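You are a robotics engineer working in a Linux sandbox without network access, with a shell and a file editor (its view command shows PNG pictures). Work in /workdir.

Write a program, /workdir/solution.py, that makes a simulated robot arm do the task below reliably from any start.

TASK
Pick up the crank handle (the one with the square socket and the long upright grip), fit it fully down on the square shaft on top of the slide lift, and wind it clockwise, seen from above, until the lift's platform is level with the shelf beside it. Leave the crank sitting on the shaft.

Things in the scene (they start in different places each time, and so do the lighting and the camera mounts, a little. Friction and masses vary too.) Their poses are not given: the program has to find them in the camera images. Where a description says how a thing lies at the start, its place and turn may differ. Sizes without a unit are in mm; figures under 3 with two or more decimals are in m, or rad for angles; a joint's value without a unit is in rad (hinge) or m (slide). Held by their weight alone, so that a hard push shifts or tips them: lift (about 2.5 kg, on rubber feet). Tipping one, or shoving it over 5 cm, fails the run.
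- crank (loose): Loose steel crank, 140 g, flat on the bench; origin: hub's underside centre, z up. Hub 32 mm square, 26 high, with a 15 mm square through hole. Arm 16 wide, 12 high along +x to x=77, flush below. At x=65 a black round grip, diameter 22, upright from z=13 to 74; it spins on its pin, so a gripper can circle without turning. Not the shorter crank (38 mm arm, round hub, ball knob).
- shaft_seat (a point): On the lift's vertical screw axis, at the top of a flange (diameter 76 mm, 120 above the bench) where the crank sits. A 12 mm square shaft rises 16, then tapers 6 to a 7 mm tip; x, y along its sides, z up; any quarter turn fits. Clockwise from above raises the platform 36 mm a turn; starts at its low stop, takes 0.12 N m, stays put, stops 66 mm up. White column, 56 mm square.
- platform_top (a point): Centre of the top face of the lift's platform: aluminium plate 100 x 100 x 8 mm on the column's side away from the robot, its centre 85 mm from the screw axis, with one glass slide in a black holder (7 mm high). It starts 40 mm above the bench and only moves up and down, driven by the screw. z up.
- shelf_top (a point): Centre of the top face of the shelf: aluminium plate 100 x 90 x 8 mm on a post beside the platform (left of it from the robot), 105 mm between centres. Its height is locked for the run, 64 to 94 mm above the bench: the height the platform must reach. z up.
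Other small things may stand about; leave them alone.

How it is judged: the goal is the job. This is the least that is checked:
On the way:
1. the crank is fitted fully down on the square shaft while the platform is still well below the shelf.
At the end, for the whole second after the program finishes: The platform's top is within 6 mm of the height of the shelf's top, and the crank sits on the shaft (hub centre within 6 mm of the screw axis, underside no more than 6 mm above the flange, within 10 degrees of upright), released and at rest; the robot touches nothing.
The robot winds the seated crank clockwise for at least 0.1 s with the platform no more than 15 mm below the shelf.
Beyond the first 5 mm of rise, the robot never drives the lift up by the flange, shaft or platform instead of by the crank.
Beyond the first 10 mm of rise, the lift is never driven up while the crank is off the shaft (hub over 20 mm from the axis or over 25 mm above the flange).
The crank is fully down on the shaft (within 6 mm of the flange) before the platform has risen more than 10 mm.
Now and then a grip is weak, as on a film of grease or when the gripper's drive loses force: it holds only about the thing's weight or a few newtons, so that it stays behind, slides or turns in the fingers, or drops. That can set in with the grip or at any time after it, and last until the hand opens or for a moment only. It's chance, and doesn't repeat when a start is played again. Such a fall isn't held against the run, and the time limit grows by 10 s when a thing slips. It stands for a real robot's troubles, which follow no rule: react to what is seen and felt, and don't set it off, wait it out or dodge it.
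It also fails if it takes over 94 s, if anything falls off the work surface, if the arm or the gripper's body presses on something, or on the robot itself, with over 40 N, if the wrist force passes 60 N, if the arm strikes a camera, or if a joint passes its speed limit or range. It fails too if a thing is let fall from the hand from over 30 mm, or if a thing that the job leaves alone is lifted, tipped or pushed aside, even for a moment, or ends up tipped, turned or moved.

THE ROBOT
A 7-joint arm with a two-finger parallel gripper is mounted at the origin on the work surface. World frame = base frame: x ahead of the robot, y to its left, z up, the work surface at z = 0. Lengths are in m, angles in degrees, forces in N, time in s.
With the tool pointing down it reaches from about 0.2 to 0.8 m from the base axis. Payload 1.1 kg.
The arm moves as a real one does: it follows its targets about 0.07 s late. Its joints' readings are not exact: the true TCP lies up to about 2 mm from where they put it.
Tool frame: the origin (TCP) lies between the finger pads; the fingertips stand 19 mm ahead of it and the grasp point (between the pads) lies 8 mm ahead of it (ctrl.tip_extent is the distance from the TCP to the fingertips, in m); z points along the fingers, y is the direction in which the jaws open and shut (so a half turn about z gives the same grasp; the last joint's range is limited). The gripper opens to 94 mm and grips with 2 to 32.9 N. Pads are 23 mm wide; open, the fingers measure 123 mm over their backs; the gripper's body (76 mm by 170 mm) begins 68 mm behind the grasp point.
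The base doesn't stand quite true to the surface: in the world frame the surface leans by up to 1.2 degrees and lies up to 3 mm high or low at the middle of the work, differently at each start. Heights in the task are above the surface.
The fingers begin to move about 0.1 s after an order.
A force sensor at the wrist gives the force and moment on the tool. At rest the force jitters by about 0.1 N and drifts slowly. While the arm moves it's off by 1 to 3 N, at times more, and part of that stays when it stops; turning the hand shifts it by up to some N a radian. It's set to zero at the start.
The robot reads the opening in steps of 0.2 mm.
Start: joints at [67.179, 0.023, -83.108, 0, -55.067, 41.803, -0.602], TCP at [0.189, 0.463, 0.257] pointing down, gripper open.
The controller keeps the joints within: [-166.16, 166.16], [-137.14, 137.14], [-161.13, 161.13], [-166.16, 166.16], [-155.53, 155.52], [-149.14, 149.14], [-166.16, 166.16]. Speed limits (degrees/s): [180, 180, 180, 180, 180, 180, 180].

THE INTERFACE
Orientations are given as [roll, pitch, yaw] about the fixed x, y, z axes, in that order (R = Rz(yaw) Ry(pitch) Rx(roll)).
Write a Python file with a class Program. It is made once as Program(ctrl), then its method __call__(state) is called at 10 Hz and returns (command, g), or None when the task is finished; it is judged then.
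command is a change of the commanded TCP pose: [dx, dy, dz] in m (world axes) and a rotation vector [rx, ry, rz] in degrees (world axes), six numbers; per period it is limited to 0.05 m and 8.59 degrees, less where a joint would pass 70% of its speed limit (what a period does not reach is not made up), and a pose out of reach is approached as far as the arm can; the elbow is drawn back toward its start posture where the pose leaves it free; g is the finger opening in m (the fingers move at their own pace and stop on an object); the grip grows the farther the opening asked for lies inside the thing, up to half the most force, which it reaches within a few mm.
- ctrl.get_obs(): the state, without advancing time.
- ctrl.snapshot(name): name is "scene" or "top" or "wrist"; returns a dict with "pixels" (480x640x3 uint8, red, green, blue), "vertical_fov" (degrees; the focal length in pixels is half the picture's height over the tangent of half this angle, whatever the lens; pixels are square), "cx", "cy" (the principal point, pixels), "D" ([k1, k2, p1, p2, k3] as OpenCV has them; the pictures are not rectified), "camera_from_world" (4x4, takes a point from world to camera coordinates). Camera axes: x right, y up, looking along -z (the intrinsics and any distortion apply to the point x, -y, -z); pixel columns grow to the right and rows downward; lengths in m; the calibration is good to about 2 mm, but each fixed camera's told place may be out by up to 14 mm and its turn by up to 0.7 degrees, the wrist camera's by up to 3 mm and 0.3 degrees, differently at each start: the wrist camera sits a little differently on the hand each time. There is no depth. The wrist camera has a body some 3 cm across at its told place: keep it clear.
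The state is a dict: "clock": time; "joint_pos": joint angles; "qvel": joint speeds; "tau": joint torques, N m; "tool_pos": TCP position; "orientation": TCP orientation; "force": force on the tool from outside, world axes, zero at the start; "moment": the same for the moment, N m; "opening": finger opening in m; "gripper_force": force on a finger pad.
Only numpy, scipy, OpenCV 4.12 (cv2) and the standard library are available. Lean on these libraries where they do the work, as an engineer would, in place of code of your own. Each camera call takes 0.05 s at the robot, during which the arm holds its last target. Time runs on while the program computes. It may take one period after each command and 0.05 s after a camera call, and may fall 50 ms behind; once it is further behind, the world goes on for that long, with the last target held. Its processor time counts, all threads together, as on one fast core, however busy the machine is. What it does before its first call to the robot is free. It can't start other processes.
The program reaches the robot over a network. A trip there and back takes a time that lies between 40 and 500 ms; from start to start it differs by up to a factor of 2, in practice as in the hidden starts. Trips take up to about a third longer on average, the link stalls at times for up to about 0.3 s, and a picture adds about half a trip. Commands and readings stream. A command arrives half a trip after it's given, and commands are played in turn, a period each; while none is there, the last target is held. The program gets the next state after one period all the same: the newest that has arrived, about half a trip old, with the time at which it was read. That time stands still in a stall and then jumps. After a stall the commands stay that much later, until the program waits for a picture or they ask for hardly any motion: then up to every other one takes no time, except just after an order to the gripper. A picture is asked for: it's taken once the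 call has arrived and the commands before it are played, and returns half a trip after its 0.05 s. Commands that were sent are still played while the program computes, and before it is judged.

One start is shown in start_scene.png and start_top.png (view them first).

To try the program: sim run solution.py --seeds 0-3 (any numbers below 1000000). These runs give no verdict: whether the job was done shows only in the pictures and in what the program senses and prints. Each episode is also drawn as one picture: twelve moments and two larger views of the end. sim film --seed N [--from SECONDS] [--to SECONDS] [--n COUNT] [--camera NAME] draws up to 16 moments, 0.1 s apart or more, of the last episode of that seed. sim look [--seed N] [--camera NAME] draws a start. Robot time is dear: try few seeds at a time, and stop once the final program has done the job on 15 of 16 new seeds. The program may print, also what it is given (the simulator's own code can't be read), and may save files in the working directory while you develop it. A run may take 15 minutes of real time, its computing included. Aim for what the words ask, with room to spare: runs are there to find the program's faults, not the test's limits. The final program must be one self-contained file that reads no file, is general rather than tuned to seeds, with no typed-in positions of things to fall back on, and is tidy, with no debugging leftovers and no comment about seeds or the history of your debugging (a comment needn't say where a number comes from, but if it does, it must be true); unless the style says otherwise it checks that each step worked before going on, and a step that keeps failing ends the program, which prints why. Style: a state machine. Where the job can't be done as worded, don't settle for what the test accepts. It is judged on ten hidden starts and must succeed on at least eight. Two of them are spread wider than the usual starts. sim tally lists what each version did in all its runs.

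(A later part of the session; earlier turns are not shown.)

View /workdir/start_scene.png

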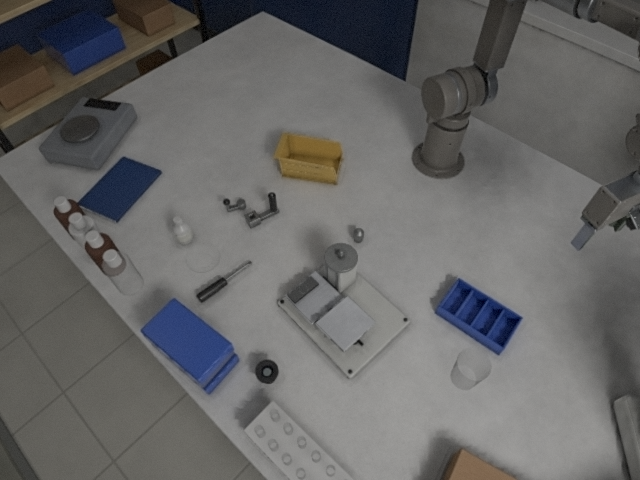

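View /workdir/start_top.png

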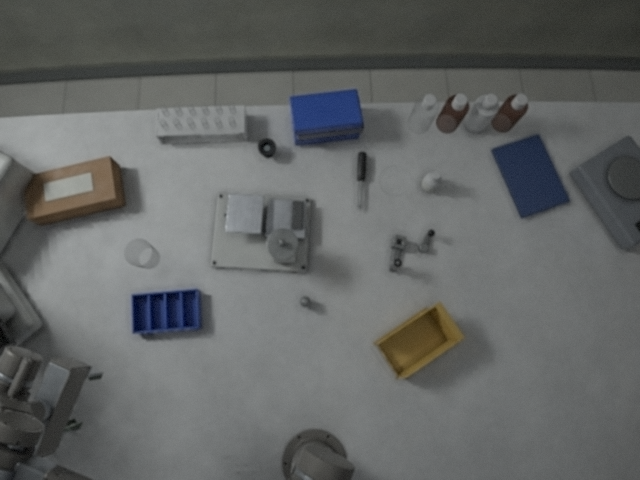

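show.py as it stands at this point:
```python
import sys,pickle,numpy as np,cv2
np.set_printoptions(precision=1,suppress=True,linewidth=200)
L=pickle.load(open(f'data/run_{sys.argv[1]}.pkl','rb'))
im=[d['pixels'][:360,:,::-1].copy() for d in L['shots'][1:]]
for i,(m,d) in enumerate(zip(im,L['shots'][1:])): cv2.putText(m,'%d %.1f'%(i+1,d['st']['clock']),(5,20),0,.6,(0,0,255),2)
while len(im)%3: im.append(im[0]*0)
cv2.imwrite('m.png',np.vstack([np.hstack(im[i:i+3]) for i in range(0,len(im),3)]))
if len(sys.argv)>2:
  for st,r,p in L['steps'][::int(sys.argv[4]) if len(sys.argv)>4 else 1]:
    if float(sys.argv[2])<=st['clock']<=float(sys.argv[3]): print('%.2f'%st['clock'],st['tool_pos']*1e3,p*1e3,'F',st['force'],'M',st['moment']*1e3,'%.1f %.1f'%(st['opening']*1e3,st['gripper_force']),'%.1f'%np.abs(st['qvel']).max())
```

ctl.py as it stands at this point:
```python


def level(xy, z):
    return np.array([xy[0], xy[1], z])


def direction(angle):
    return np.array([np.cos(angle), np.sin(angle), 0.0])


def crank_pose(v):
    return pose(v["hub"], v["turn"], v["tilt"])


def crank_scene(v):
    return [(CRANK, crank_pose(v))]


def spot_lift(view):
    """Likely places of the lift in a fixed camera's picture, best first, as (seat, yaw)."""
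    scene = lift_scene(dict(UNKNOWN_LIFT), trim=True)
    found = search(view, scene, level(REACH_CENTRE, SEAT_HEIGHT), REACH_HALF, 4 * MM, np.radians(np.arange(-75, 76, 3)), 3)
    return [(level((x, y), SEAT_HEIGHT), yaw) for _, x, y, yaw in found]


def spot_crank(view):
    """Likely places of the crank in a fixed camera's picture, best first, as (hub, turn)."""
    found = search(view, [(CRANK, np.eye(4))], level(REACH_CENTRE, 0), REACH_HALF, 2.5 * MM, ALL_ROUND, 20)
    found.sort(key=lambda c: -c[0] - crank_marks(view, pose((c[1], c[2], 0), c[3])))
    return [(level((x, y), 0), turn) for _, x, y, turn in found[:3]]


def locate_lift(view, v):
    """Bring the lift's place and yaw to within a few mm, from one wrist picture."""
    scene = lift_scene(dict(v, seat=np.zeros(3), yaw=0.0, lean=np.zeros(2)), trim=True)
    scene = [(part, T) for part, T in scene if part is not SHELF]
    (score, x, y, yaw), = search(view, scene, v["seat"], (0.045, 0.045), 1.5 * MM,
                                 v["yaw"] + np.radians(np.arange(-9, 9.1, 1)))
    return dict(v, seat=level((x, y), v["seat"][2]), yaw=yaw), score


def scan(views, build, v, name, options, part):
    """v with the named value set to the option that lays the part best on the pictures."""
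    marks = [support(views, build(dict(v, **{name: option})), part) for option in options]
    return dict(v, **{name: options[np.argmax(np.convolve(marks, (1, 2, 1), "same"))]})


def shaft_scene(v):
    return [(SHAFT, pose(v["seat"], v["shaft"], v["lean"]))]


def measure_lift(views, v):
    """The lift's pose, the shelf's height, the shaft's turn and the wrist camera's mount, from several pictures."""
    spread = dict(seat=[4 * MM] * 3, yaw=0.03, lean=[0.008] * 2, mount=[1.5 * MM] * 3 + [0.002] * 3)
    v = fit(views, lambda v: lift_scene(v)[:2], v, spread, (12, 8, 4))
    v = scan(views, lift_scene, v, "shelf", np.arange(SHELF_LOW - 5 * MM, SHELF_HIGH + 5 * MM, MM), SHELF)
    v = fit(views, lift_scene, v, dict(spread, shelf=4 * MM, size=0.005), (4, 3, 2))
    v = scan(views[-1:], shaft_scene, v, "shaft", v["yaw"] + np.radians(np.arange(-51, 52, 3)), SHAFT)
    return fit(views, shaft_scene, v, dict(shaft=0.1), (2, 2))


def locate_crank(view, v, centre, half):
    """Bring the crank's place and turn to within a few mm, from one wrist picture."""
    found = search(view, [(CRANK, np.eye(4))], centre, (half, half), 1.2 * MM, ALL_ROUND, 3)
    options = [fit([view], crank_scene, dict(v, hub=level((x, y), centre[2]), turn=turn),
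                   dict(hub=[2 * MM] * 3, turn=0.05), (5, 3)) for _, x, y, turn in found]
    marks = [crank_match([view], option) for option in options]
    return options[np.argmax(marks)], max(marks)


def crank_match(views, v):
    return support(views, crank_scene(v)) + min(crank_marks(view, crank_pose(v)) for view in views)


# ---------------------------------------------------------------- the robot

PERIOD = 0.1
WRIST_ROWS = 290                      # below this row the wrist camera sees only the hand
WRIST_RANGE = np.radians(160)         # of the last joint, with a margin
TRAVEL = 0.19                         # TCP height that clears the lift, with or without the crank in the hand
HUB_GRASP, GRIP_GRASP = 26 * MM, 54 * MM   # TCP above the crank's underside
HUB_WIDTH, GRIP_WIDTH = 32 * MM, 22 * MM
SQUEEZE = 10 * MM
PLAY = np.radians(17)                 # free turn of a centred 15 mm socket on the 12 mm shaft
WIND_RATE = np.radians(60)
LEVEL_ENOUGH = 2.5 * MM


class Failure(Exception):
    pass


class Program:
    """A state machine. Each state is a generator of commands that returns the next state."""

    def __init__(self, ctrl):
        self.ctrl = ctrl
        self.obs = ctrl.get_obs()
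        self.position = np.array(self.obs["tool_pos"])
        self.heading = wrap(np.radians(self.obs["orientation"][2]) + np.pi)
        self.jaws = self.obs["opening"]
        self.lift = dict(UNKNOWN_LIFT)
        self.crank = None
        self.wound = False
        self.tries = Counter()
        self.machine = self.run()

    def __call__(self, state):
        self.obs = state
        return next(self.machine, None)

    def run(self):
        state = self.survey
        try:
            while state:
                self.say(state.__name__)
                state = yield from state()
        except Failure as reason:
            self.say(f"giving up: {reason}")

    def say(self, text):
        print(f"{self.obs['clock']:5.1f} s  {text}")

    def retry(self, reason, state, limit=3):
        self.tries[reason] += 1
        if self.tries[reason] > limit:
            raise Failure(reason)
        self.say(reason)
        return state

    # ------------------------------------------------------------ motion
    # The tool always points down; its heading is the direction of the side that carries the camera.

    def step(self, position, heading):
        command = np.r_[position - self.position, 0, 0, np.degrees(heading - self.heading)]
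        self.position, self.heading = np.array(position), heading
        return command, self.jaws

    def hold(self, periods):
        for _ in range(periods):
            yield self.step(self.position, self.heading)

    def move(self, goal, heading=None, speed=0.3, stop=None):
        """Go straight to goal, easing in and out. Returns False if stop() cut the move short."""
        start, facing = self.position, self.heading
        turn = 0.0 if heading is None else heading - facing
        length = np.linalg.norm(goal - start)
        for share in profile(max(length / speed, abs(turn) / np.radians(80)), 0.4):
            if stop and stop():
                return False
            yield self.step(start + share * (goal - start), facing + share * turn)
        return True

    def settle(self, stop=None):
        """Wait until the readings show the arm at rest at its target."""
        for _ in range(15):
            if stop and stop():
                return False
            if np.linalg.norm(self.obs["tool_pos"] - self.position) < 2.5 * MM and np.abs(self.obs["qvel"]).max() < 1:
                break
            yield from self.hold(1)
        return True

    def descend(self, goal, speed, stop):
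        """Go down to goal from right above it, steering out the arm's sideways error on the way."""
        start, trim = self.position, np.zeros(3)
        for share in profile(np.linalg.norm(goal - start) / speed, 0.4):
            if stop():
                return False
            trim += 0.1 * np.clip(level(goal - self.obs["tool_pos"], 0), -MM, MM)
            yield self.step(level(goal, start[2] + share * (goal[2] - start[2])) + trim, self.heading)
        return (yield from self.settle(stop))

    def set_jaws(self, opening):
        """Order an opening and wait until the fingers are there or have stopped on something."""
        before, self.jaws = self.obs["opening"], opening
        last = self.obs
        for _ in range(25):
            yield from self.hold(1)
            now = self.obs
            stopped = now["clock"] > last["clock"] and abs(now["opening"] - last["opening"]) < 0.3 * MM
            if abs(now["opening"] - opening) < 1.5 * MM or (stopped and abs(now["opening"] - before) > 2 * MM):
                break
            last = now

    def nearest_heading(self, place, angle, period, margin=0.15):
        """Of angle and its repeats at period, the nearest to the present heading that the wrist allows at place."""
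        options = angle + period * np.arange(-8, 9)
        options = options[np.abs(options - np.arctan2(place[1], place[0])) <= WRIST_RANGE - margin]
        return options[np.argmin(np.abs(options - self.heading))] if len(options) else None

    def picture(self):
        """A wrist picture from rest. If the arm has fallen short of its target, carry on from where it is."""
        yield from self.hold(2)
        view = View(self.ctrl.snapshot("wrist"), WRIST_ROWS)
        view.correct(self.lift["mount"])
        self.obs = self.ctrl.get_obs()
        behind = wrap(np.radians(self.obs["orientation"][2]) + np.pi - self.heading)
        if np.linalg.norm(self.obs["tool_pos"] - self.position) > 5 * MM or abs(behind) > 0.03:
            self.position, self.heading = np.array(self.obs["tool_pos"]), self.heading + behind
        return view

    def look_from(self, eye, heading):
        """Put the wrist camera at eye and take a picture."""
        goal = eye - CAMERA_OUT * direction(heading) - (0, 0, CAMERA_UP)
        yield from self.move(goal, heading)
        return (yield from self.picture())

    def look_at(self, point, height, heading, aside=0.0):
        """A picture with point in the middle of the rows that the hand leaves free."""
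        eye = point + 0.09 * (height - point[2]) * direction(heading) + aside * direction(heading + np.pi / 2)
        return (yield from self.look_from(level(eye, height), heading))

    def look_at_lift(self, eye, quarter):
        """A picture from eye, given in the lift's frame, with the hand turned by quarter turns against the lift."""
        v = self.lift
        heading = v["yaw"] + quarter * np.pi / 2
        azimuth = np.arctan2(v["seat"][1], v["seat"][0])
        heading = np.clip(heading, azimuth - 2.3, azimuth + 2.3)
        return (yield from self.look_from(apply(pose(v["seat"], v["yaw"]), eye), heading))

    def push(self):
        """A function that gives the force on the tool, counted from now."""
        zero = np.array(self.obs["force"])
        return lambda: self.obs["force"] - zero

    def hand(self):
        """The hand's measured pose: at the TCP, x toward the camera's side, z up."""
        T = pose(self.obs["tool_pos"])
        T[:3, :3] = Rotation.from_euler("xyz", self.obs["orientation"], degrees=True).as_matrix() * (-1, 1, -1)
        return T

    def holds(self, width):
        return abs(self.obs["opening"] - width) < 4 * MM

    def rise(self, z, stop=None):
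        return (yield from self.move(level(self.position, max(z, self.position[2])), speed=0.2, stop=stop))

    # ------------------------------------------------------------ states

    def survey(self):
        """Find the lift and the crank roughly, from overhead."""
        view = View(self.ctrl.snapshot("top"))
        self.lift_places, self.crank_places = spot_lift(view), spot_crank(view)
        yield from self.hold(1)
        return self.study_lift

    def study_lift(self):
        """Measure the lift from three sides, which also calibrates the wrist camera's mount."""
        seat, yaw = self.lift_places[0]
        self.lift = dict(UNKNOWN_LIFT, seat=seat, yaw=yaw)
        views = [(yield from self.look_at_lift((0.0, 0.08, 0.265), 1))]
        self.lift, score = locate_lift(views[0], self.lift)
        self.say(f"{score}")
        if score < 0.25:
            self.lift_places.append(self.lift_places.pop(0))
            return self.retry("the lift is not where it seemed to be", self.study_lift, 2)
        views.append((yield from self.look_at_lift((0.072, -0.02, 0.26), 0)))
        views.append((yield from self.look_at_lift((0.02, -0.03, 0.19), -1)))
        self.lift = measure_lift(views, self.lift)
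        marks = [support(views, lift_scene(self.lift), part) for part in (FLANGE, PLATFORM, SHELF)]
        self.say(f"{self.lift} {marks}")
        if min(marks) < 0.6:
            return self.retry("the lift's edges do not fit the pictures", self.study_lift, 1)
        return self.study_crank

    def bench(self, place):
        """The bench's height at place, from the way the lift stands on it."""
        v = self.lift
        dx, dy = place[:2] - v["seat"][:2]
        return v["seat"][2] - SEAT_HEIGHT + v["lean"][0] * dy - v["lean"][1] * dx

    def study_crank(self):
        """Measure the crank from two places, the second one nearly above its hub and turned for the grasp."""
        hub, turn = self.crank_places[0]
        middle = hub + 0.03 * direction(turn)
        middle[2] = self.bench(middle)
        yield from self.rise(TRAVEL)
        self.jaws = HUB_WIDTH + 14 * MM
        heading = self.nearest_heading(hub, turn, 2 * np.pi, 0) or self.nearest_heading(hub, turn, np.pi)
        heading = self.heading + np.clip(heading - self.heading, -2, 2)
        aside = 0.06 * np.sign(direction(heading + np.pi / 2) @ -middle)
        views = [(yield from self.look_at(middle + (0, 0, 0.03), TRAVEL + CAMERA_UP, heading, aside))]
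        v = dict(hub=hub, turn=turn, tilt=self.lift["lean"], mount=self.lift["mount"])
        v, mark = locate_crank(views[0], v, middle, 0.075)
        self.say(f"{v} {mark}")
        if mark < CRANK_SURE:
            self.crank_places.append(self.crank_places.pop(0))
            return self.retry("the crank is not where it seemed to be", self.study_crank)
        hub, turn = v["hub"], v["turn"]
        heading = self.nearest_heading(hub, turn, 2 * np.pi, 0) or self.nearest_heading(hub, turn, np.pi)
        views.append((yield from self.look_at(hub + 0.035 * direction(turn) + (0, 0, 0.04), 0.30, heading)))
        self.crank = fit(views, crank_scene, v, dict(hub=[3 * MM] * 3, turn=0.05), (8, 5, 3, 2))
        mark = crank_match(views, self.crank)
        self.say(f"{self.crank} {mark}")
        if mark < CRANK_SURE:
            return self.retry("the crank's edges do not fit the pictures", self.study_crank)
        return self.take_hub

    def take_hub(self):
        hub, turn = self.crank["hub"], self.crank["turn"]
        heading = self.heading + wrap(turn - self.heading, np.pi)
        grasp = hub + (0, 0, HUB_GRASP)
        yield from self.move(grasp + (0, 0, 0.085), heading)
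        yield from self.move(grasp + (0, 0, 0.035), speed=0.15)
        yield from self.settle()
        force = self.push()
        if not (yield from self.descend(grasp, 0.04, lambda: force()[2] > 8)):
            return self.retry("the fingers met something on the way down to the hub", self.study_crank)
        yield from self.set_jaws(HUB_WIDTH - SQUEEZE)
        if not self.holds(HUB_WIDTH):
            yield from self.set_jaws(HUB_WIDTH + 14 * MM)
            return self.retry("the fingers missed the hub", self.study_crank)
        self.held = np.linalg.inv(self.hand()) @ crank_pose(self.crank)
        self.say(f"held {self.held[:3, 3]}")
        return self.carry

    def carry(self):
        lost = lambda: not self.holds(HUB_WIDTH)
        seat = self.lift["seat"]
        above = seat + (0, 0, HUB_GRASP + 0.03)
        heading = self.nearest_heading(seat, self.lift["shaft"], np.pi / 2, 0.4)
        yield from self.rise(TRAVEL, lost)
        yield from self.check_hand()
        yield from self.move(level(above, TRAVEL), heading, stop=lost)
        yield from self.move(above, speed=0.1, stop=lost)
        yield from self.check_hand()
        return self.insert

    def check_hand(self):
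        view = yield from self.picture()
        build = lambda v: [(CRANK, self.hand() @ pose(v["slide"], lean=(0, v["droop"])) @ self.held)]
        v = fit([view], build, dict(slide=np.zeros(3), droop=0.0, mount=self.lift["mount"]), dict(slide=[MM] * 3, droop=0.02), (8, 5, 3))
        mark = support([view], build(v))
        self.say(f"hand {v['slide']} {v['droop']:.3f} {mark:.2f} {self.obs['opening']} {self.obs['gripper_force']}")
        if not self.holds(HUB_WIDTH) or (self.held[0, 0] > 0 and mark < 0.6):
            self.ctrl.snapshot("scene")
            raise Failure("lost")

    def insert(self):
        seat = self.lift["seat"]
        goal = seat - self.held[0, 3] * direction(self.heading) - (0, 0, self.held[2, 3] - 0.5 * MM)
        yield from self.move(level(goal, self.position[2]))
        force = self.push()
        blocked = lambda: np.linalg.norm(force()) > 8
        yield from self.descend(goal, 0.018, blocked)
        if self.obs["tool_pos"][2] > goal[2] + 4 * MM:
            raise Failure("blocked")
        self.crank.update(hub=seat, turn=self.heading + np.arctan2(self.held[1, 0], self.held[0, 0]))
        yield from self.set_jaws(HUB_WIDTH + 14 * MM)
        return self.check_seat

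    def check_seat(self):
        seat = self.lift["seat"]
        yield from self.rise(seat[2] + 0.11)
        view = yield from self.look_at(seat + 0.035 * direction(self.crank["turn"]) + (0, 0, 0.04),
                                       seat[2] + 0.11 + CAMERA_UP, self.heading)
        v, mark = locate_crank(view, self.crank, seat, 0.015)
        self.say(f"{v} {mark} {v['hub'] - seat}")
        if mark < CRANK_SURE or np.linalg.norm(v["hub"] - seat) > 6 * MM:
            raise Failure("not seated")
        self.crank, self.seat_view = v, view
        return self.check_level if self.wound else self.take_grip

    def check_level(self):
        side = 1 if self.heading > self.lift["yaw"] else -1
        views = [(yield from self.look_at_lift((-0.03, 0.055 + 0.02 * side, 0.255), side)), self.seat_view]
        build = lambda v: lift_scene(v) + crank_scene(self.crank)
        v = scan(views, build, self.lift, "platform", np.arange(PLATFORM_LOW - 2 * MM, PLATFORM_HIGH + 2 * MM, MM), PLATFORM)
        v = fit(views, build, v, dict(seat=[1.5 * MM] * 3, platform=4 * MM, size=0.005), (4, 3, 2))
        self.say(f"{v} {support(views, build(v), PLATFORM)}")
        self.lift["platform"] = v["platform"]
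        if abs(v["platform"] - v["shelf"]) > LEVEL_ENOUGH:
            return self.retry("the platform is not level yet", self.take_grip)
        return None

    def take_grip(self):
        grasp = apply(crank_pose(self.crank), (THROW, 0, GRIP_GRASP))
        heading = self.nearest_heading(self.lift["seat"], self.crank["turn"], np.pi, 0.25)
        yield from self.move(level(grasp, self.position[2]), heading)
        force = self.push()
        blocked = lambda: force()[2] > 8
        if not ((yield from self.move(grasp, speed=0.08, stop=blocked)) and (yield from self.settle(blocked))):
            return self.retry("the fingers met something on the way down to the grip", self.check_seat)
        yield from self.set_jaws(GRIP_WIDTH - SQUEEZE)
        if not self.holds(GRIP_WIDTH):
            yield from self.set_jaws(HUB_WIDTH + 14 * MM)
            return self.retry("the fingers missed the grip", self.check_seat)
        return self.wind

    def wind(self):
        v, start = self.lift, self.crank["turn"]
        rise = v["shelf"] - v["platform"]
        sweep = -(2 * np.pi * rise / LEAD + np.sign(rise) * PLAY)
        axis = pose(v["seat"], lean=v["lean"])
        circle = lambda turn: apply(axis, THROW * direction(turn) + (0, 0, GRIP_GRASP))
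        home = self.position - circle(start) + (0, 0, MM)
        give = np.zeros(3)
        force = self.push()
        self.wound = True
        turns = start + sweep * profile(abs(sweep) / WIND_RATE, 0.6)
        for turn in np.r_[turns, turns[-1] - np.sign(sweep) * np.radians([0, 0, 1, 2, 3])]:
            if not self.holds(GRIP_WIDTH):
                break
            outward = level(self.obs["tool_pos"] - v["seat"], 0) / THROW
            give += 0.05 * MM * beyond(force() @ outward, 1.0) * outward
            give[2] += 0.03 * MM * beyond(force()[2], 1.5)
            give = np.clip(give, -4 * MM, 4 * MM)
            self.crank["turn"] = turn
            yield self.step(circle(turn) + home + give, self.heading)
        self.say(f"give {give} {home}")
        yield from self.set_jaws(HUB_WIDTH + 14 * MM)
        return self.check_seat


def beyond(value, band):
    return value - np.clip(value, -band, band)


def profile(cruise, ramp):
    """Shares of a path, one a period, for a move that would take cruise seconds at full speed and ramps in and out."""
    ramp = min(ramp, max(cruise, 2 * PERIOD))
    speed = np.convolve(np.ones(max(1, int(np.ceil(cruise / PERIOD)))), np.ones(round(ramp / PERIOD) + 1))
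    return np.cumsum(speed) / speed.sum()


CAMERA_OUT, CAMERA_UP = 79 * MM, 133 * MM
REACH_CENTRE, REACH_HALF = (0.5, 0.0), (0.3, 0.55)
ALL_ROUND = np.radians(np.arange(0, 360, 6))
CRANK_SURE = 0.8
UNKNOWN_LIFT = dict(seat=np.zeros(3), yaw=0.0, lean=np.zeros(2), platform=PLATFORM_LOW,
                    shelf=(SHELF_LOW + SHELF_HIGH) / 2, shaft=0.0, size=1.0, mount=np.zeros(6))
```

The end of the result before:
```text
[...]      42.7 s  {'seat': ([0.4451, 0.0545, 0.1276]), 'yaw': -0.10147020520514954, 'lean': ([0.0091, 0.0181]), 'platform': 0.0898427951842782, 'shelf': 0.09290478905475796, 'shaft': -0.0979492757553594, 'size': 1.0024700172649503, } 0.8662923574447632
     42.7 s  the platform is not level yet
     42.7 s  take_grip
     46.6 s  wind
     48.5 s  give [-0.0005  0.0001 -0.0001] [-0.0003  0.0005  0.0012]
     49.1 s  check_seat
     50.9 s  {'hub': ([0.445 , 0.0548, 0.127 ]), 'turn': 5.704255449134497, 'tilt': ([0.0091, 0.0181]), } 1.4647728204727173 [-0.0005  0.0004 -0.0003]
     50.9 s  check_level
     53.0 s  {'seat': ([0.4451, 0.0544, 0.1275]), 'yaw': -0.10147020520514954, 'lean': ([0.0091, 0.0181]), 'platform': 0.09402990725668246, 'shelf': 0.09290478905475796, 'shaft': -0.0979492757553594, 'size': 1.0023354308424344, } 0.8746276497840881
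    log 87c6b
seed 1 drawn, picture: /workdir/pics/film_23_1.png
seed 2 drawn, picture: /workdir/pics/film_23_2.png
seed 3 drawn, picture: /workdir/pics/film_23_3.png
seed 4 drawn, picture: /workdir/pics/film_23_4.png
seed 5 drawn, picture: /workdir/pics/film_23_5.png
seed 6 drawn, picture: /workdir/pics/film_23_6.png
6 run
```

```bash
cd /workdir; cat > wind.py <<'E'
import sys,pickle,numpy as np
np.set_printoptions(precision=1,suppress=True,linewidth=200)
L=pickle.load(open(f'data/run_{sys.argv[1]}.pkl','rb'))
N=L['notes'];i=[k for k,n in enumerate(N) if n[1]=='wind'][0];t0=N[i][0];t1=[n[0] for n in N[i:] if n[1]=='check_seat'][0]+.8;seat=N[i][3]['seat']
S=[s for s in L['steps'] if t0<=s[0]['clock']<=t1];f0=S[0][0]['force']
for st,r,p in S[::int(sys.argv[2])]:
    d=st['tool_pos']-seat;a=np.arctan2(d[1],d[0]);F=st['force']-f0;q=p-seat
    print('%.1f ang %4.0f r %.1f z %.1f | cmd %4.0f r %.1f z %.1f | Fr %5.1f Ft %5.1f Fz %5.1f  op %.1f gf %.1f'%(st['clock'],np.degrees(a),np.hypot(*d[:2])*1e3,d[2]*1e3,np.degrees(np.arctan2(q[1],q[0])),np.hypot(*q[:2])*1e3,q[2]*1e3,F[0]*np.cos(a)+F[1]*np.sin(a),-F[0]*np.sin(a)+F[1]*np.cos(a),F[2],st['opening']*1e3,st['gripper_force']))
E
python3 wind.py 3cbd9 2; echo; python3 wind.py 979af 2; python3 show.py 3cbd9
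```

View /workdir/m.png

```text
29.1 ang   95 r 65.6 z 55.0 | cmd   95 r 65.2 z 55.3 | Fr   0.0 Ft  -0.0 Fz   0.0  op 21.6 gf 16.4
29.3 ang   95 r 65.6 z 55.0 | cmd   90 r 65.2 z 55.4 | Fr   0.0 Ft   0.2 Fz  -0.1  op 21.6 gf 16.4
29.5 ang   95 r 65.6 z 54.8 | cmd   83 r 65.0 z 55.6 | Fr   0.9 Ft   0.4 Fz   2.2  op 21.6 gf 16.4
29.7 ang   93 r 66.4 z 54.2 | cmd   72 r 64.8 z 55.9 | Fr  -0.4 Ft   0.4 Fz   3.7  op 21.6 gf 16.4
29.9 ang   85 r 66.3 z 55.0 | cmd   60 r 64.6 z 56.2 | Fr  -0.4 Ft  -0.7 Fz   2.0  op 21.6 gf 16.4
30.1 ang   74 r 65.3 z 55.6 | cmd   48 r 64.4 z 56.3 | Fr   0.9 Ft   1.2 Fz  -0.2  op 21.6 gf 16.4
30.3 ang   61 r 64.8 z 56.2 | cmd   36 r 64.2 z 56.4 | Fr   0.0 Ft   3.2 Fz  -1.2  op 21.6 gf 16.4
30.5 ang   49 r 64.5 z 56.5 | cmd   24 r 64.0 z 56.4 | Fr   0.6 Ft   3.3 Fz  -3.2  op 21.6 gf 16.4
30.7 ang   37 r 64.2 z 56.7 | cmd   12 r 63.9 z 56.4 | Fr   0.5 Ft   2.5 Fz  -2.4  op 21.6 gf 16.4
30.9 ang   26 r 64.1 z 56.8 | cmd   -0 r 63.9 z 56.2 | Fr  -0.1 Ft   2.3 Fz  -3.7  op 21.6 gf 16.4
31.1 ang   15 r 64.1 z 56.8 | cmd  -12 r 63.8 z 55.8 | Fr  -2.0 Ft   2.6 Fz  -5.0  op 21.6 gf 16.5
31.3 ang    2 r 65.1 z 55.9 | cmd  -25 r 63.4 z 55.4 | Fr  -5.7 Ft   2.5 Fz  -4.1  op 21.6 gf 16.4
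31.5 ang   -9 r 65.2 z 55.7 | cmd  -37 r 63.1 z 55.1 | Fr  -6.1 Ft   4.0 Fz  -3.9  op 21.6 gf 16.4
31.7 ang  -19 r 65.1 z 55.6 | cmd  -49 r 63.0 z 54.7 | Fr  -5.4 Ft   3.2 Fz  -3.8  op 21.6 gf 16.4
31.9 ang  -32 r 64.9 z 55.8 | cmd  -62 r 63.1 z 54.2 | Fr  -4.8 Ft   3.4 Fz  -5.8  op 21.6 gf 16.4
32.1 ang  -44 r 64.5 z 56.0 | cmd  -74 r 63.5 z 53.8 | Fr  -0.9 Ft   2.3 Fz  -2.7  op 21.6 gf 16.5
32.3 ang  -56 r 64.0 z 56.5 | cmd  -86 r 64.1 z 53.5 | Fr   2.0 Ft   3.1 Fz  -1.8  op 21.6 gf 16.5
32.5 ang  -71 r 64.1 z 55.9 | cmd  -98 r 65.0 z 53.2 | Fr   3.8 Ft   2.2 Fz  -0.5  op 21.6 gf 16.5
32.7 ang  -84 r 64.6 z 55.2 | cmd -110 r 65.8 z 53.0 | Fr   1.7 Ft   3.4 Fz   1.6  op 21.6 gf 16.4
32.9 ang  -95 r 66.0 z 53.9 | cmd -122 r 65.8 z 52.8 | Fr  -8.9 Ft   2.2 Fz  -2.2  op 21.6 gf 16.4
33.1 ang -105 r 66.7 z 53.8 | cmd -134 r 65.8 z 52.6 | Fr  -8.3 Ft   2.1 Fz  -2.1  op 21.6 gf 16.4
33.3 ang -118 r 66.6 z 53.8 | cmd -145 r 66.0 z 52.4 | Fr  -4.2 Ft   2.8 Fz  -0.6  op 21.6 gf 16.4
33.5 ang -129 r 66.4 z 53.8 | cmd -157 r 66.4 z 52.3 | Fr  -2.8 Ft   2.2 Fz   0.4  op 21.6 gf 16.5
33.7 ang -143 r 66.2 z 53.6 | cmd -166 r 66.7 z 52.3 | Fr  -3.0 Ft   1.8 Fz   1.2  op 21.6 gf 16.5
33.9 ang -155 r 66.2 z 53.5 | cmd -172 r 66.9 z 52.4 | Fr  -1.7 Ft   1.9 Fz   2.0  op 21.6 gf 16.5
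34.1 ang -166 r 66.2 z 53.4 | cmd -175 r 66.7 z 52.4 | Fr  -4.5 Ft   2.5 Fz   1.9  op 21.6 gf 16.6
34.3 ang -172 r 66.6 z 53.5 | cmd -175 r 66.0 z 52.4 | Fr  -8.1 Ft   2.3 Fz  -1.0  op 21.6 gf 16.6
34.5 ang -174 r 67.3 z 53.5 | cmd -173 r 65.2 z 52.4 | Fr  -7.6 Ft   1.7 Fz  -0.5  op 21.6 gf 16.6
34.7 ang -174 r 67.3 z 53.5 | cmd -172 r 64.9 z 52.4 | Fr  -6.5 Ft   2.1 Fz  -0.3  op 21.6 gf 16.5
34.9 ang -174 r 67.3 z 53.5 | cmd -172 r 64.9 z 52.4 | Fr  -6.2 Ft   2.2 Fz  -0.0  op 21.6 gf 16.5
35.1 ang -174 r 68.4 z 53.3 | cmd -172 r 64.9 z 52.4 | Fr  -0.2 Ft   0.3 Fz  -0.0  op 24.9 gf 0.1
35.3 ang -174 r 69.3 z 51.5 | cmd -172 r 64.9 z 57.2 | Fr   0.4 Ft  -0.2 Fz   0.3  op 45.5 gf 0.0
35.5 ang -172 r 66.9 z 52.1 | cmd -172 r 64.9 z 81.2 | Fr   0.7 Ft  -0.4 Fz   0.0  op 45.9 gf 0.0
35.7 ang -172 r 65.1 z 55.6 | cmd -172 r 64.9 z 105.2 | Fr  -0.2 Ft   0.4 Fz   0.2  op 45.9 gf 0.0
35.9 ang -171 r 64.5 z 74.1 | cmd -165 r 62.4 z 110.0 | Fr   0.3 Ft  -0.7 Fz  -0.9  op 45.9 gf 0.0

30.2 ang  -18 r 66.2 z 52.3 | cmd  -19 r 65.9 z 52.6 | Fr   0.0 Ft   0.0 Fz   0.0  op 21.6 gf 16.4
30.4 ang  -18 r 66.1 z 52.4 | cmd  -23 r 65.9 z 52.6 | Fr   0.0 Ft   0.1 Fz   0.1  op 21.6 gf 16.4
30.6 ang  -18 r 66.1 z 52.4 | cmd  -30 r 65.8 z 52.7 | Fr  -0.1 Ft   0.1 Fz  -0.1  op 21.6 gf 16.4
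30.8 ang  -19 r 66.9 z 52.3 | cmd  -41 r 65.6 z 52.8 | Fr  -0.4 Ft   0.1 Fz   0.9  op 21.6 gf 16.4
31.0 ang  -24 r 67.5 z 51.7 | cmd  -53 r 65.4 z 53.2 | Fr  -0.3 Ft   0.7 Fz   4.4  op 21.6 gf 16.4
31.2 ang  -34 r 66.2 z 52.3 | cmd  -65 r 65.2 z 53.5 | Fr   0.7 Ft   0.5 Fz   3.8  op 21.6 gf 16.4
31.4 ang  -44 r 65.8 z 52.7 | cmd  -77 r 65.0 z 53.7 | Fr   0.3 Ft   2.0 Fz   0.3  op 21.6 gf 16.4
31.6 ang  -57 r 65.3 z 53.3 | cmd  -89 r 64.8 z 53.9 | Fr   0.5 Ft   2.3 Fz  -2.1  op 21.6 gf 16.4
31.8 ang  -69 r 65.1 z 53.7 | cmd -101 r 64.6 z 54.1 | Fr  -0.6 Ft   2.3 Fz  -2.5  op 21.6 gf 16.4
32.0 ang  -82 r 64.8 z 54.1 | cmd -113 r 64.4 z 54.1 | Fr  -0.7 Ft   3.0 Fz  -3.8  op 21.6 gf 16.5
32.2 ang  -92 r 64.6 z 54.4 | cmd -125 r 64.1 z 54.1 | Fr  -3.0 Ft   2.5 Fz  -5.7  op 21.6 gf 16.5
32.4 ang -104 r 64.6 z 54.5 | cmd -137 r 63.6 z 54.0 | Fr  -7.3 Ft   3.2 Fz  -6.8  op 21.6 gf 16.5
32.6 ang -115 r 66.6 z 54.6 | cmd -149 r 63.2 z 53.8 | Fr  -6.2 Ft   2.6 Fz  -7.1  op 21.6 gf 16.5
32.8 ang -127 r 66.3 z 54.7 | cmd -162 r 63.0 z 53.6 | Fr  -4.1 Ft   2.4 Fz  -5.0  op 21.6 gf 16.5
33.0 ang -139 r 65.7 z 54.9 | cmd -174 r 63.2 z 53.5 | Fr   1.3 Ft   2.8 Fz  -3.0  op 21.6 gf 16.5
33.2 ang -153 r 65.1 z 54.8 | cmd  174 r 63.8 z 53.6 | Fr   3.5 Ft   2.3 Fz   0.3  op 21.6 gf 16.5
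33.4 ang -167 r 64.8 z 54.7 | cmd  162 r 64.4 z 53.6 | Fr   3.6 Ft   3.7 Fz   0.9  op 21.6 gf 16.5
33.6 ang -179 r 64.5 z 54.6 | cmd  150 r 65.0 z 53.5 | Fr   3.5 Ft   2.8 Fz   1.0  op 21.6 gf 16.5
33.8 ang  169 r 64.6 z 54.7 | cmd  138 r 65.2 z 53.4 | Fr  -4.8 Ft   2.3 Fz  -2.1  op 21.6 gf 16.5
33.8 ang  166 r 64.7 z 54.3 | cmd  126 r 65.2 z 53.2 | Fr  -4.6 Ft   1.9 Fz  -2.1  op 21.6 gf 16.5
34.2 ang  146 r 64.5 z 54.0 | cmd  114 r 65.2 z 52.9 | Fr  -7.3 Ft   2.6 Fz  -3.2  op 21.6 gf 16.5
34.4 ang  141 r 64.4 z 53.9 | cmd  102 r 65.1 z 52.7 | Fr  -7.5 Ft   3.6 Fz  -3.0  op 21.6 gf 16.5
34.6 ang  128 r 64.5 z 53.5 | cmd   90 r 65.0 z 52.4 | Fr  -9.2 Ft   2.5 Fz  -1.2  op 21.6 gf 16.5
34.8 ang  117 r 64.4 z 53.1 | cmd   78 r 65.1 z 52.2 | Fr  -6.2 Ft   2.4 Fz  -0.9  op 21.6 gf 16.5
35.0 ang  106 r 64.3 z 52.9 | cmd   66 r 65.3 z 52.0 | Fr  -6.6 Ft   2.3 Fz   1.3  op 21.6 gf 16.5
35.2 ang   95 r 64.5 z 52.7 | cmd   54 r 65.5 z 51.8 | Fr  -9.0 Ft   2.9 Fz   2.0  op 21.6 gf 16.5
35.4 ang   84 r 66.5 z 52.4 | cmd   41 r 65.6 z 51.7 | Fr  -9.8 Ft   3.2 Fz   3.0  op 21.6 gf 16.5
35.6 ang   73 r 66.7 z 52.2 | cmd   29 r 65.9 z 51.7 | Fr  -7.4 Ft   2.9 Fz   2.6  op 21.6 gf 16.5
35.8 ang   61 r 66.6 z 52.1 | cmd   17 r 66.5 z 51.7 | Fr  -4.5 Ft   2.0 Fz   3.2  op 21.6 gf 16.5
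36.0 ang   49 r 66.5 z 52.1 | cmd    6 r 67.1 z 51.6 | Fr  -5.0 Ft   1.7 Fz   1.8  op 21.6 gf 16.4
36.2 ang   34 r 66.2 z 52.0 | cmd   -6 r 67.7 z 51.6 | Fr  -3.0 Ft   2.2 Fz   0.8  op 21.6 gf 16.4
36.4 ang   20 r 66.1 z 52.0 | cmd  -17 r 68.1 z 51.6 | Fr  -4.1 Ft   2.2 Fz   0.7  op 21.6 gf 16.4
36.6 ang    8 r 66.0 z 51.9 | cmd  -28 r 68.3 z 51.7 | Fr  -5.9 Ft   2.7 Fz   1.6  op 21.6 gf 16.4
36.8 ang   -3 r 66.2 z 51.8 | cmd  -40 r 68.2 z 51.8 | Fr  -8.7 Ft   2.3 Fz   0.9  op 21.6 gf 16.4
37.0 ang  -13 r 68.2 z 51.6 | cmd  -52 r 67.9 z 52.0 | Fr  -9.4 Ft   2.5 Fz   3.6  op 21.6 gf 16.4
37.2 ang  -23 r 68.2 z 51.7 | cmd  -64 r 67.5 z 52.2 | Fr -10.9 Ft   2.6 Fz   2.6  op 21.6 gf 16.4
37.3 ang  -28 r 68.1 z 51.8 | cmd  -73 r 67.0 z 52.4 | Fr -11.5 Ft   2.4 Fz   2.8  op 21.6 gf 16.4
37.6 ang  -45 r 67.6 z 52.2 | cmd  -80 r 66.5 z 52.5 | Fr  -9.3 Ft   2.9 Fz   0.4  op 21.6 gf 16.4
37.8 ang  -57 r 67.1 z 52.6 | cmd  -82 r 66.1 z 52.6 | Fr  -6.1 Ft   3.1 Fz  -1.0  op 21.6 gf 16.4
38.0 ang  -65 r 66.6 z 53.2 | cmd  -82 r 65.7 z 52.5 | Fr  -4.2 Ft   2.5 Fz  -2.1  op 21.6 gf 16.4
38.2 ang  -74 r 66.0 z 53.7 | cmd  -80 r 65.6 z 52.5 | Fr  -0.7 Ft   1.9 Fz  -1.9  op 21.6 gf 16.4
38.4 ang  -80 r 65.8 z 53.8 | cmd  -79 r 65.5 z 52.5 | Fr  -0.8 Ft   2.9 Fz  -1.9  op 21.6 gf 16.4
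38.6 ang  -81 r 65.8 z 53.7 | cmd  -79 r 65.5 z 52.5 | Fr  -1.6 Ft   2.9 Fz  -1.8  op 21.6 gf 16.4
38.8 ang  -81 r 65.9 z 53.6 | cmd  -79 r 65.5 z 52.5 | Fr  -2.5 Ft   2.5 Fz  -1.8  op 21.6 gf 16.4
39.0 ang  -81 r 67.4 z 53.8 | cmd  -79 r 65.5 z 52.5 | Fr   0.1 Ft   0.3 Fz   0.2  op 41.6 gf 0.0
39.2 ang  -80 r 67.5 z 53.3 | cmd  -79 r 65.5 z 66.9 | Fr  -0.1 Ft   0.1 Fz   0.4  op 45.9 gf 0.0
39.4 ang  -80 r 67.6 z 53.1 | cmd  -79 r 65.5 z 95.6 | Fr  -0.1 Ft   0.1 Fz   0.4  op 45.9 gf 0.0
39.6 ang  -80 r 67.1 z 56.1 | cmd  -79 r 65.5 z 110.0 | Fr   0.1 Ft   0.8 Fz  -0.9  op 45.9 gf 0.0
39.8 ang  -79 r 66.2 z 74.4 | cmd  -94 r 52.1 z 110.0 | Fr  -0.9 Ft  -0.3 Fz  -1.0  op 45.9 gf 0.0
```

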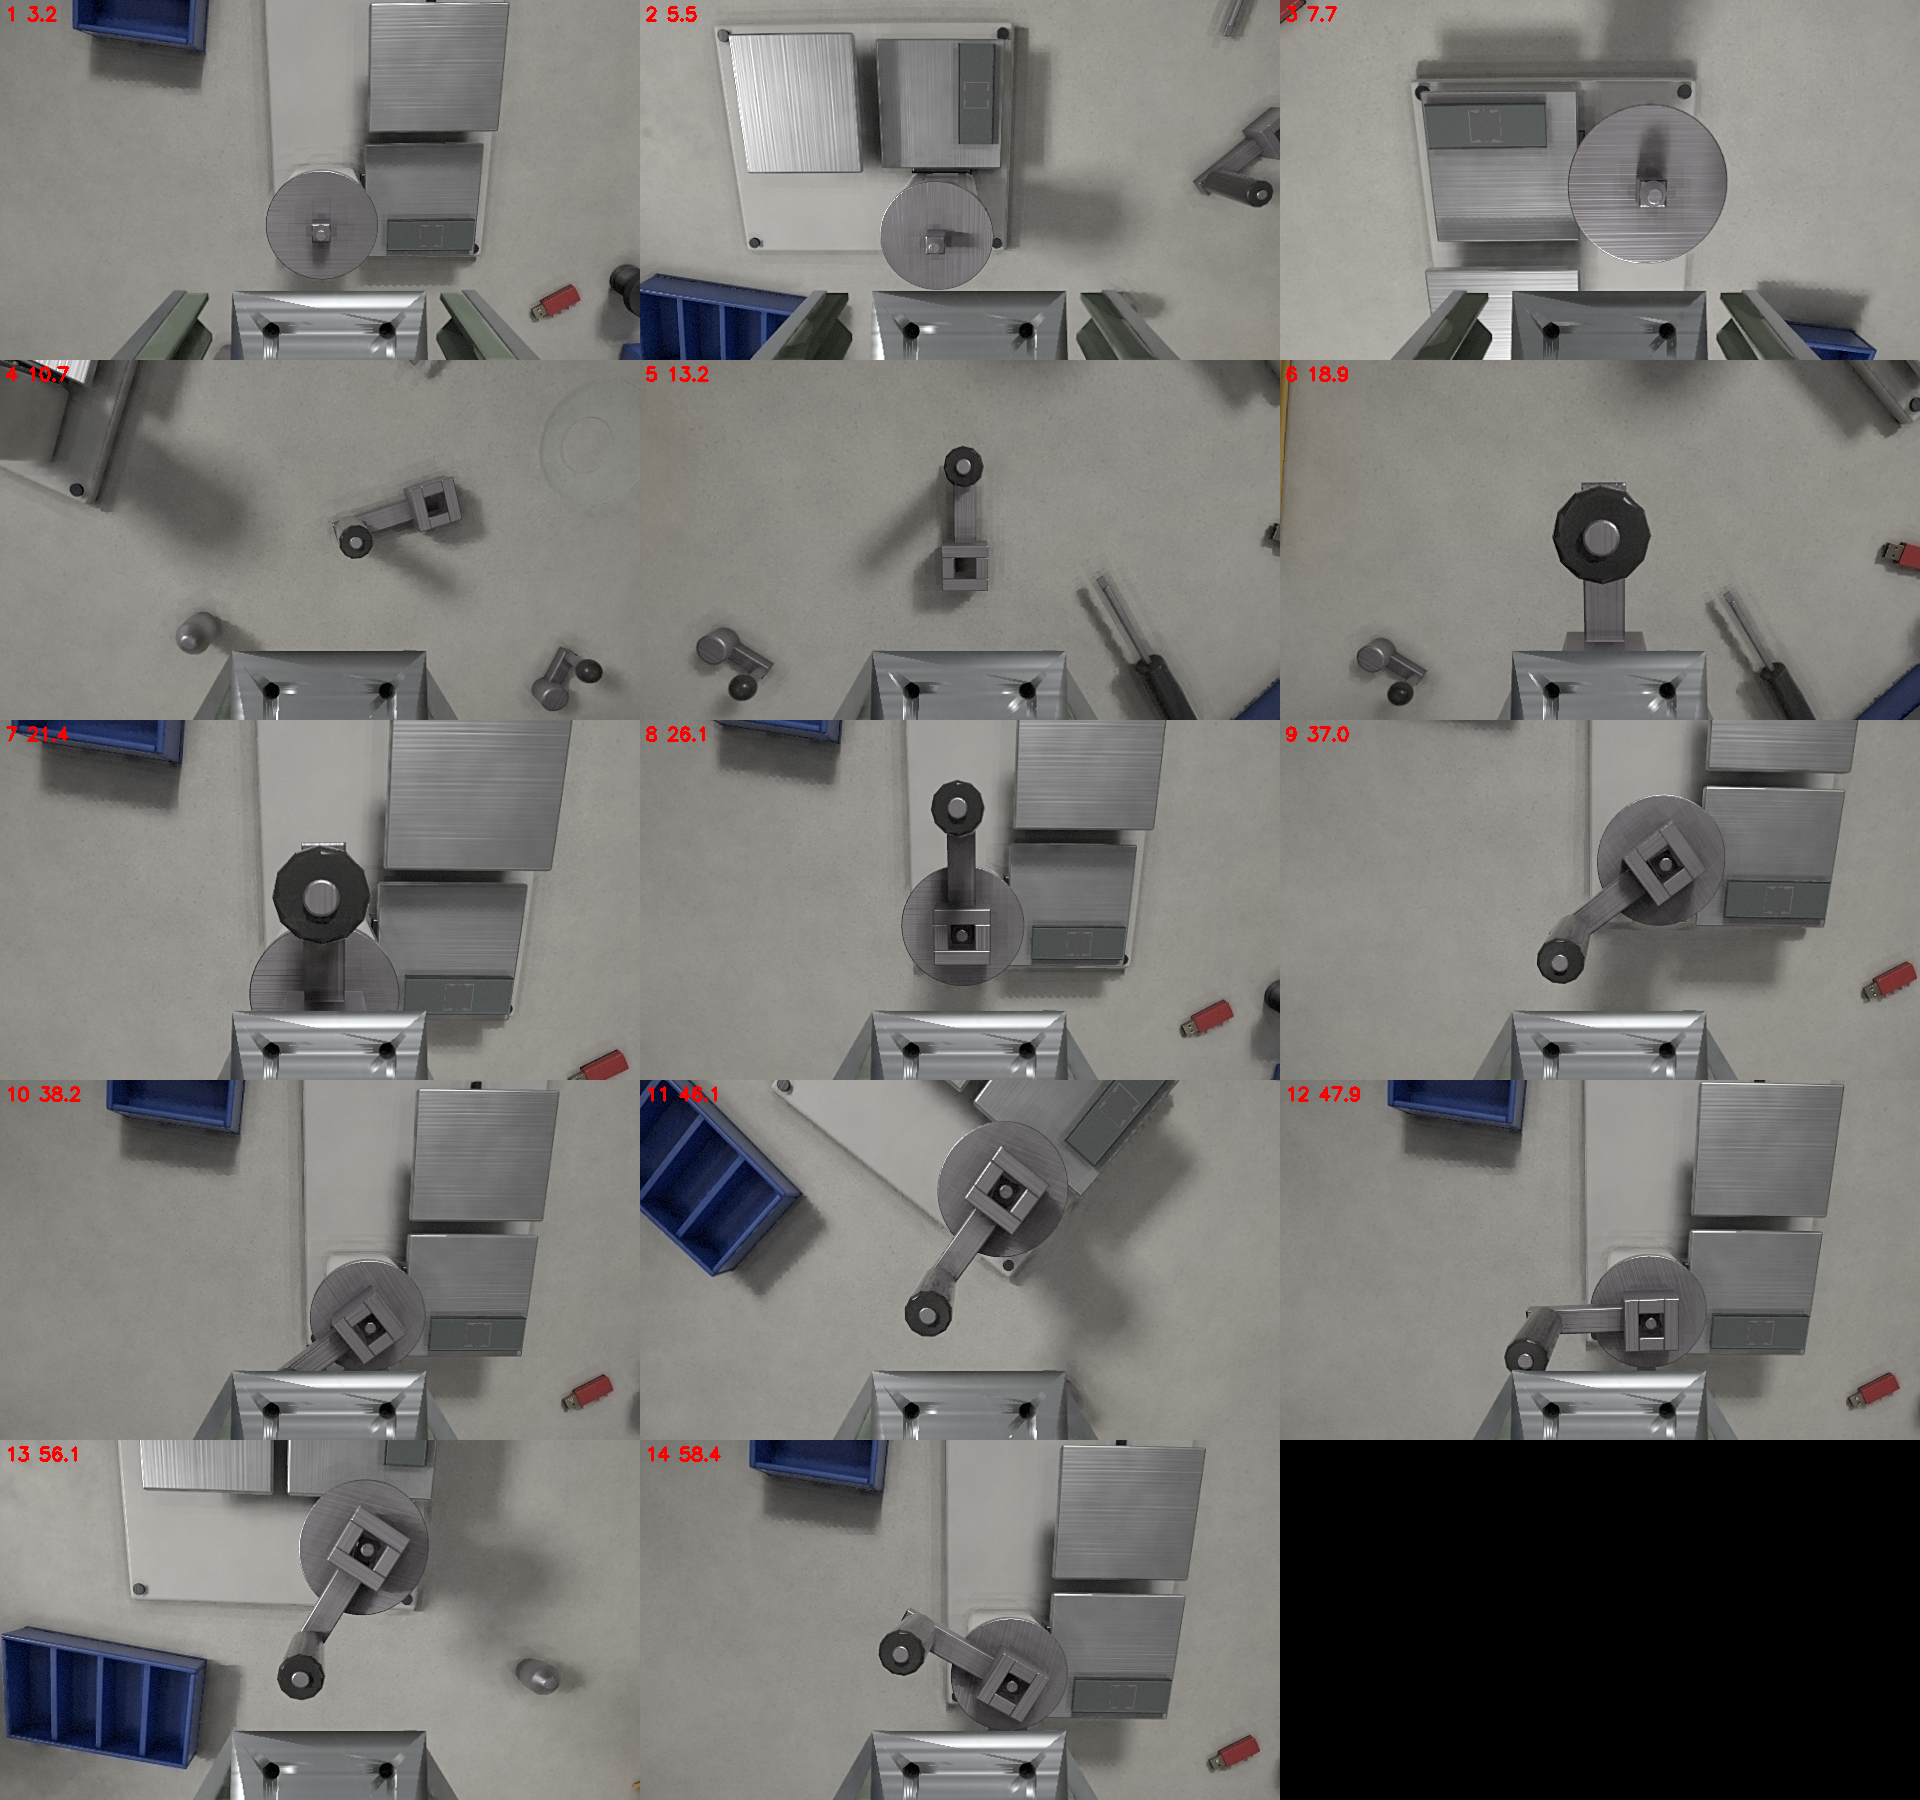

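```bash
cd /workdir; cat > t4.py <<'E'
exec(open('vis.py').read()+open('ctl.py').read())
import pickle,glob
np.set_printoptions(precision=4,suppress=True,linewidth=150,legacy='1.25')
def draw(view,scene,k=1.5):
    im=cv2.cvtColor(np.clip(np.exp(view.image[:300])-20,0,255).astype('u1'),cv2.COLOR_GRAY2BGR);im=cv2.resize(im,None,fx=k,fy=k,interpolation=cv2.INTER_CUBIC)
    for p in view.edges(scene)[1]: cv2.circle(im,tuple(np.rint(((p+.5)*k-.5)*16).astype(int)),16,(0,0,255),-1,cv2.LINE_AA,4)
    return im
ims=[]
for f in glob.glob('data/run_*'):
  L=pickle.load(open(f,'rb'));N=L['notes']
  lift=[n[3] for n in N if n[1]=='take_hub'][0]
  for n in N:
    if n[1]!='check_level': continue
    V=[View(d,280) for d in L['shots'][n[2]-1:n[2]+1]];c=n[4]
    b=lambda v:lift_scene(v)+crank_scene(c)
    for w in V:w.correct(lift['mount'])
    v=dict(lift,platform=lift['shelf'])
    v=fit(V,lambda v:lift_scene(v)[::2],v,dict(seat=[.003,.003,.001],yaw=.02),(8,5,3))
    v=scan(V,b,v,'platform',np.arange(.038,.108,.001),PLATFORM)
    r=[fit(W,b,v,dict(seat=[.0015]*3,yaw=.01,platform=.004,size=.005),(4,3,2)) for W in (V[:1],V[1:],V)]
    print(f[9:14],'shelf %.1f'%(v['shelf']*1e3),['%.1f'%(q['platform']*1e3) for q in r],'size %.4f'%r[2]['size'],(r[2]['seat']-lift['seat'])*1e3,'%.2f'%np.degrees(r[2]['yaw']-lift['yaw']),'crank-shaft %.0f'%np.degrees(wrap(c['turn']-lift['shaft']+2*np.pi*(r[2]['platform']-.04)/LEAD,np.pi/2)))
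    if '3cbd9' in f: ims.append(draw(V[1],lift_scene(r[2]),3)[:,900:1800])
cv2.imwrite('m.png',np.hstack(ims[::2]))
E
python3 t4.py
```

View /workdir/m.png

```text
87c6b shelf 92.9 ['88.9', '90.7', '90.1'] size 1.0021 [-0.5718  0.2291  0.2558] -0.18 crank-shaft -30
87c6b shelf 92.9 ['95.0', '94.4', '94.3'] size 1.0024 [-0.5856  0.1688  0.0162] -0.19 crank-shaft -25
b25b8 shelf 80.7 ['80.2', '79.0', '79.6'] size 1.0120 [ 0.6055 -0.365   0.7968] -0.26 crank-shaft -17
17887 shelf 64.4 ['64.3', '63.5', '63.3'] size 1.0017 [-0.7315  0.6406  1.0272] -0.31 crank-shaft -9
3cbd9 shelf 65.0 ['62.0', '62.8', '62.2'] size 1.0110 [-0.896  -1.0431 -0.3474] -0.30 crank-shaft -10
3cbd9 shelf 65.0 ['62.8', '64.0', '63.2'] size 1.0119 [-3.1071 -0.1922 -0.0273] -0.64 crank-shaft -37
3cbd9 shelf 65.0 ['66.8', '66.7', '66.3'] size 1.0083 [-3.0617 -0.0834  0.0045] -0.75 crank-shaft -37
dc4df shelf 74.5 ['72.6', '73.3', '73.1'] size 1.0062 [0.9149 0.8341 0.7506] -0.22 crank-shaft -17
979af shelf 80.4 ['79.2', '78.6', '78.3'] size 1.0067 [ 0.8095 -0.6984 -0.186 ] -0.05 crank-shaft -26
```

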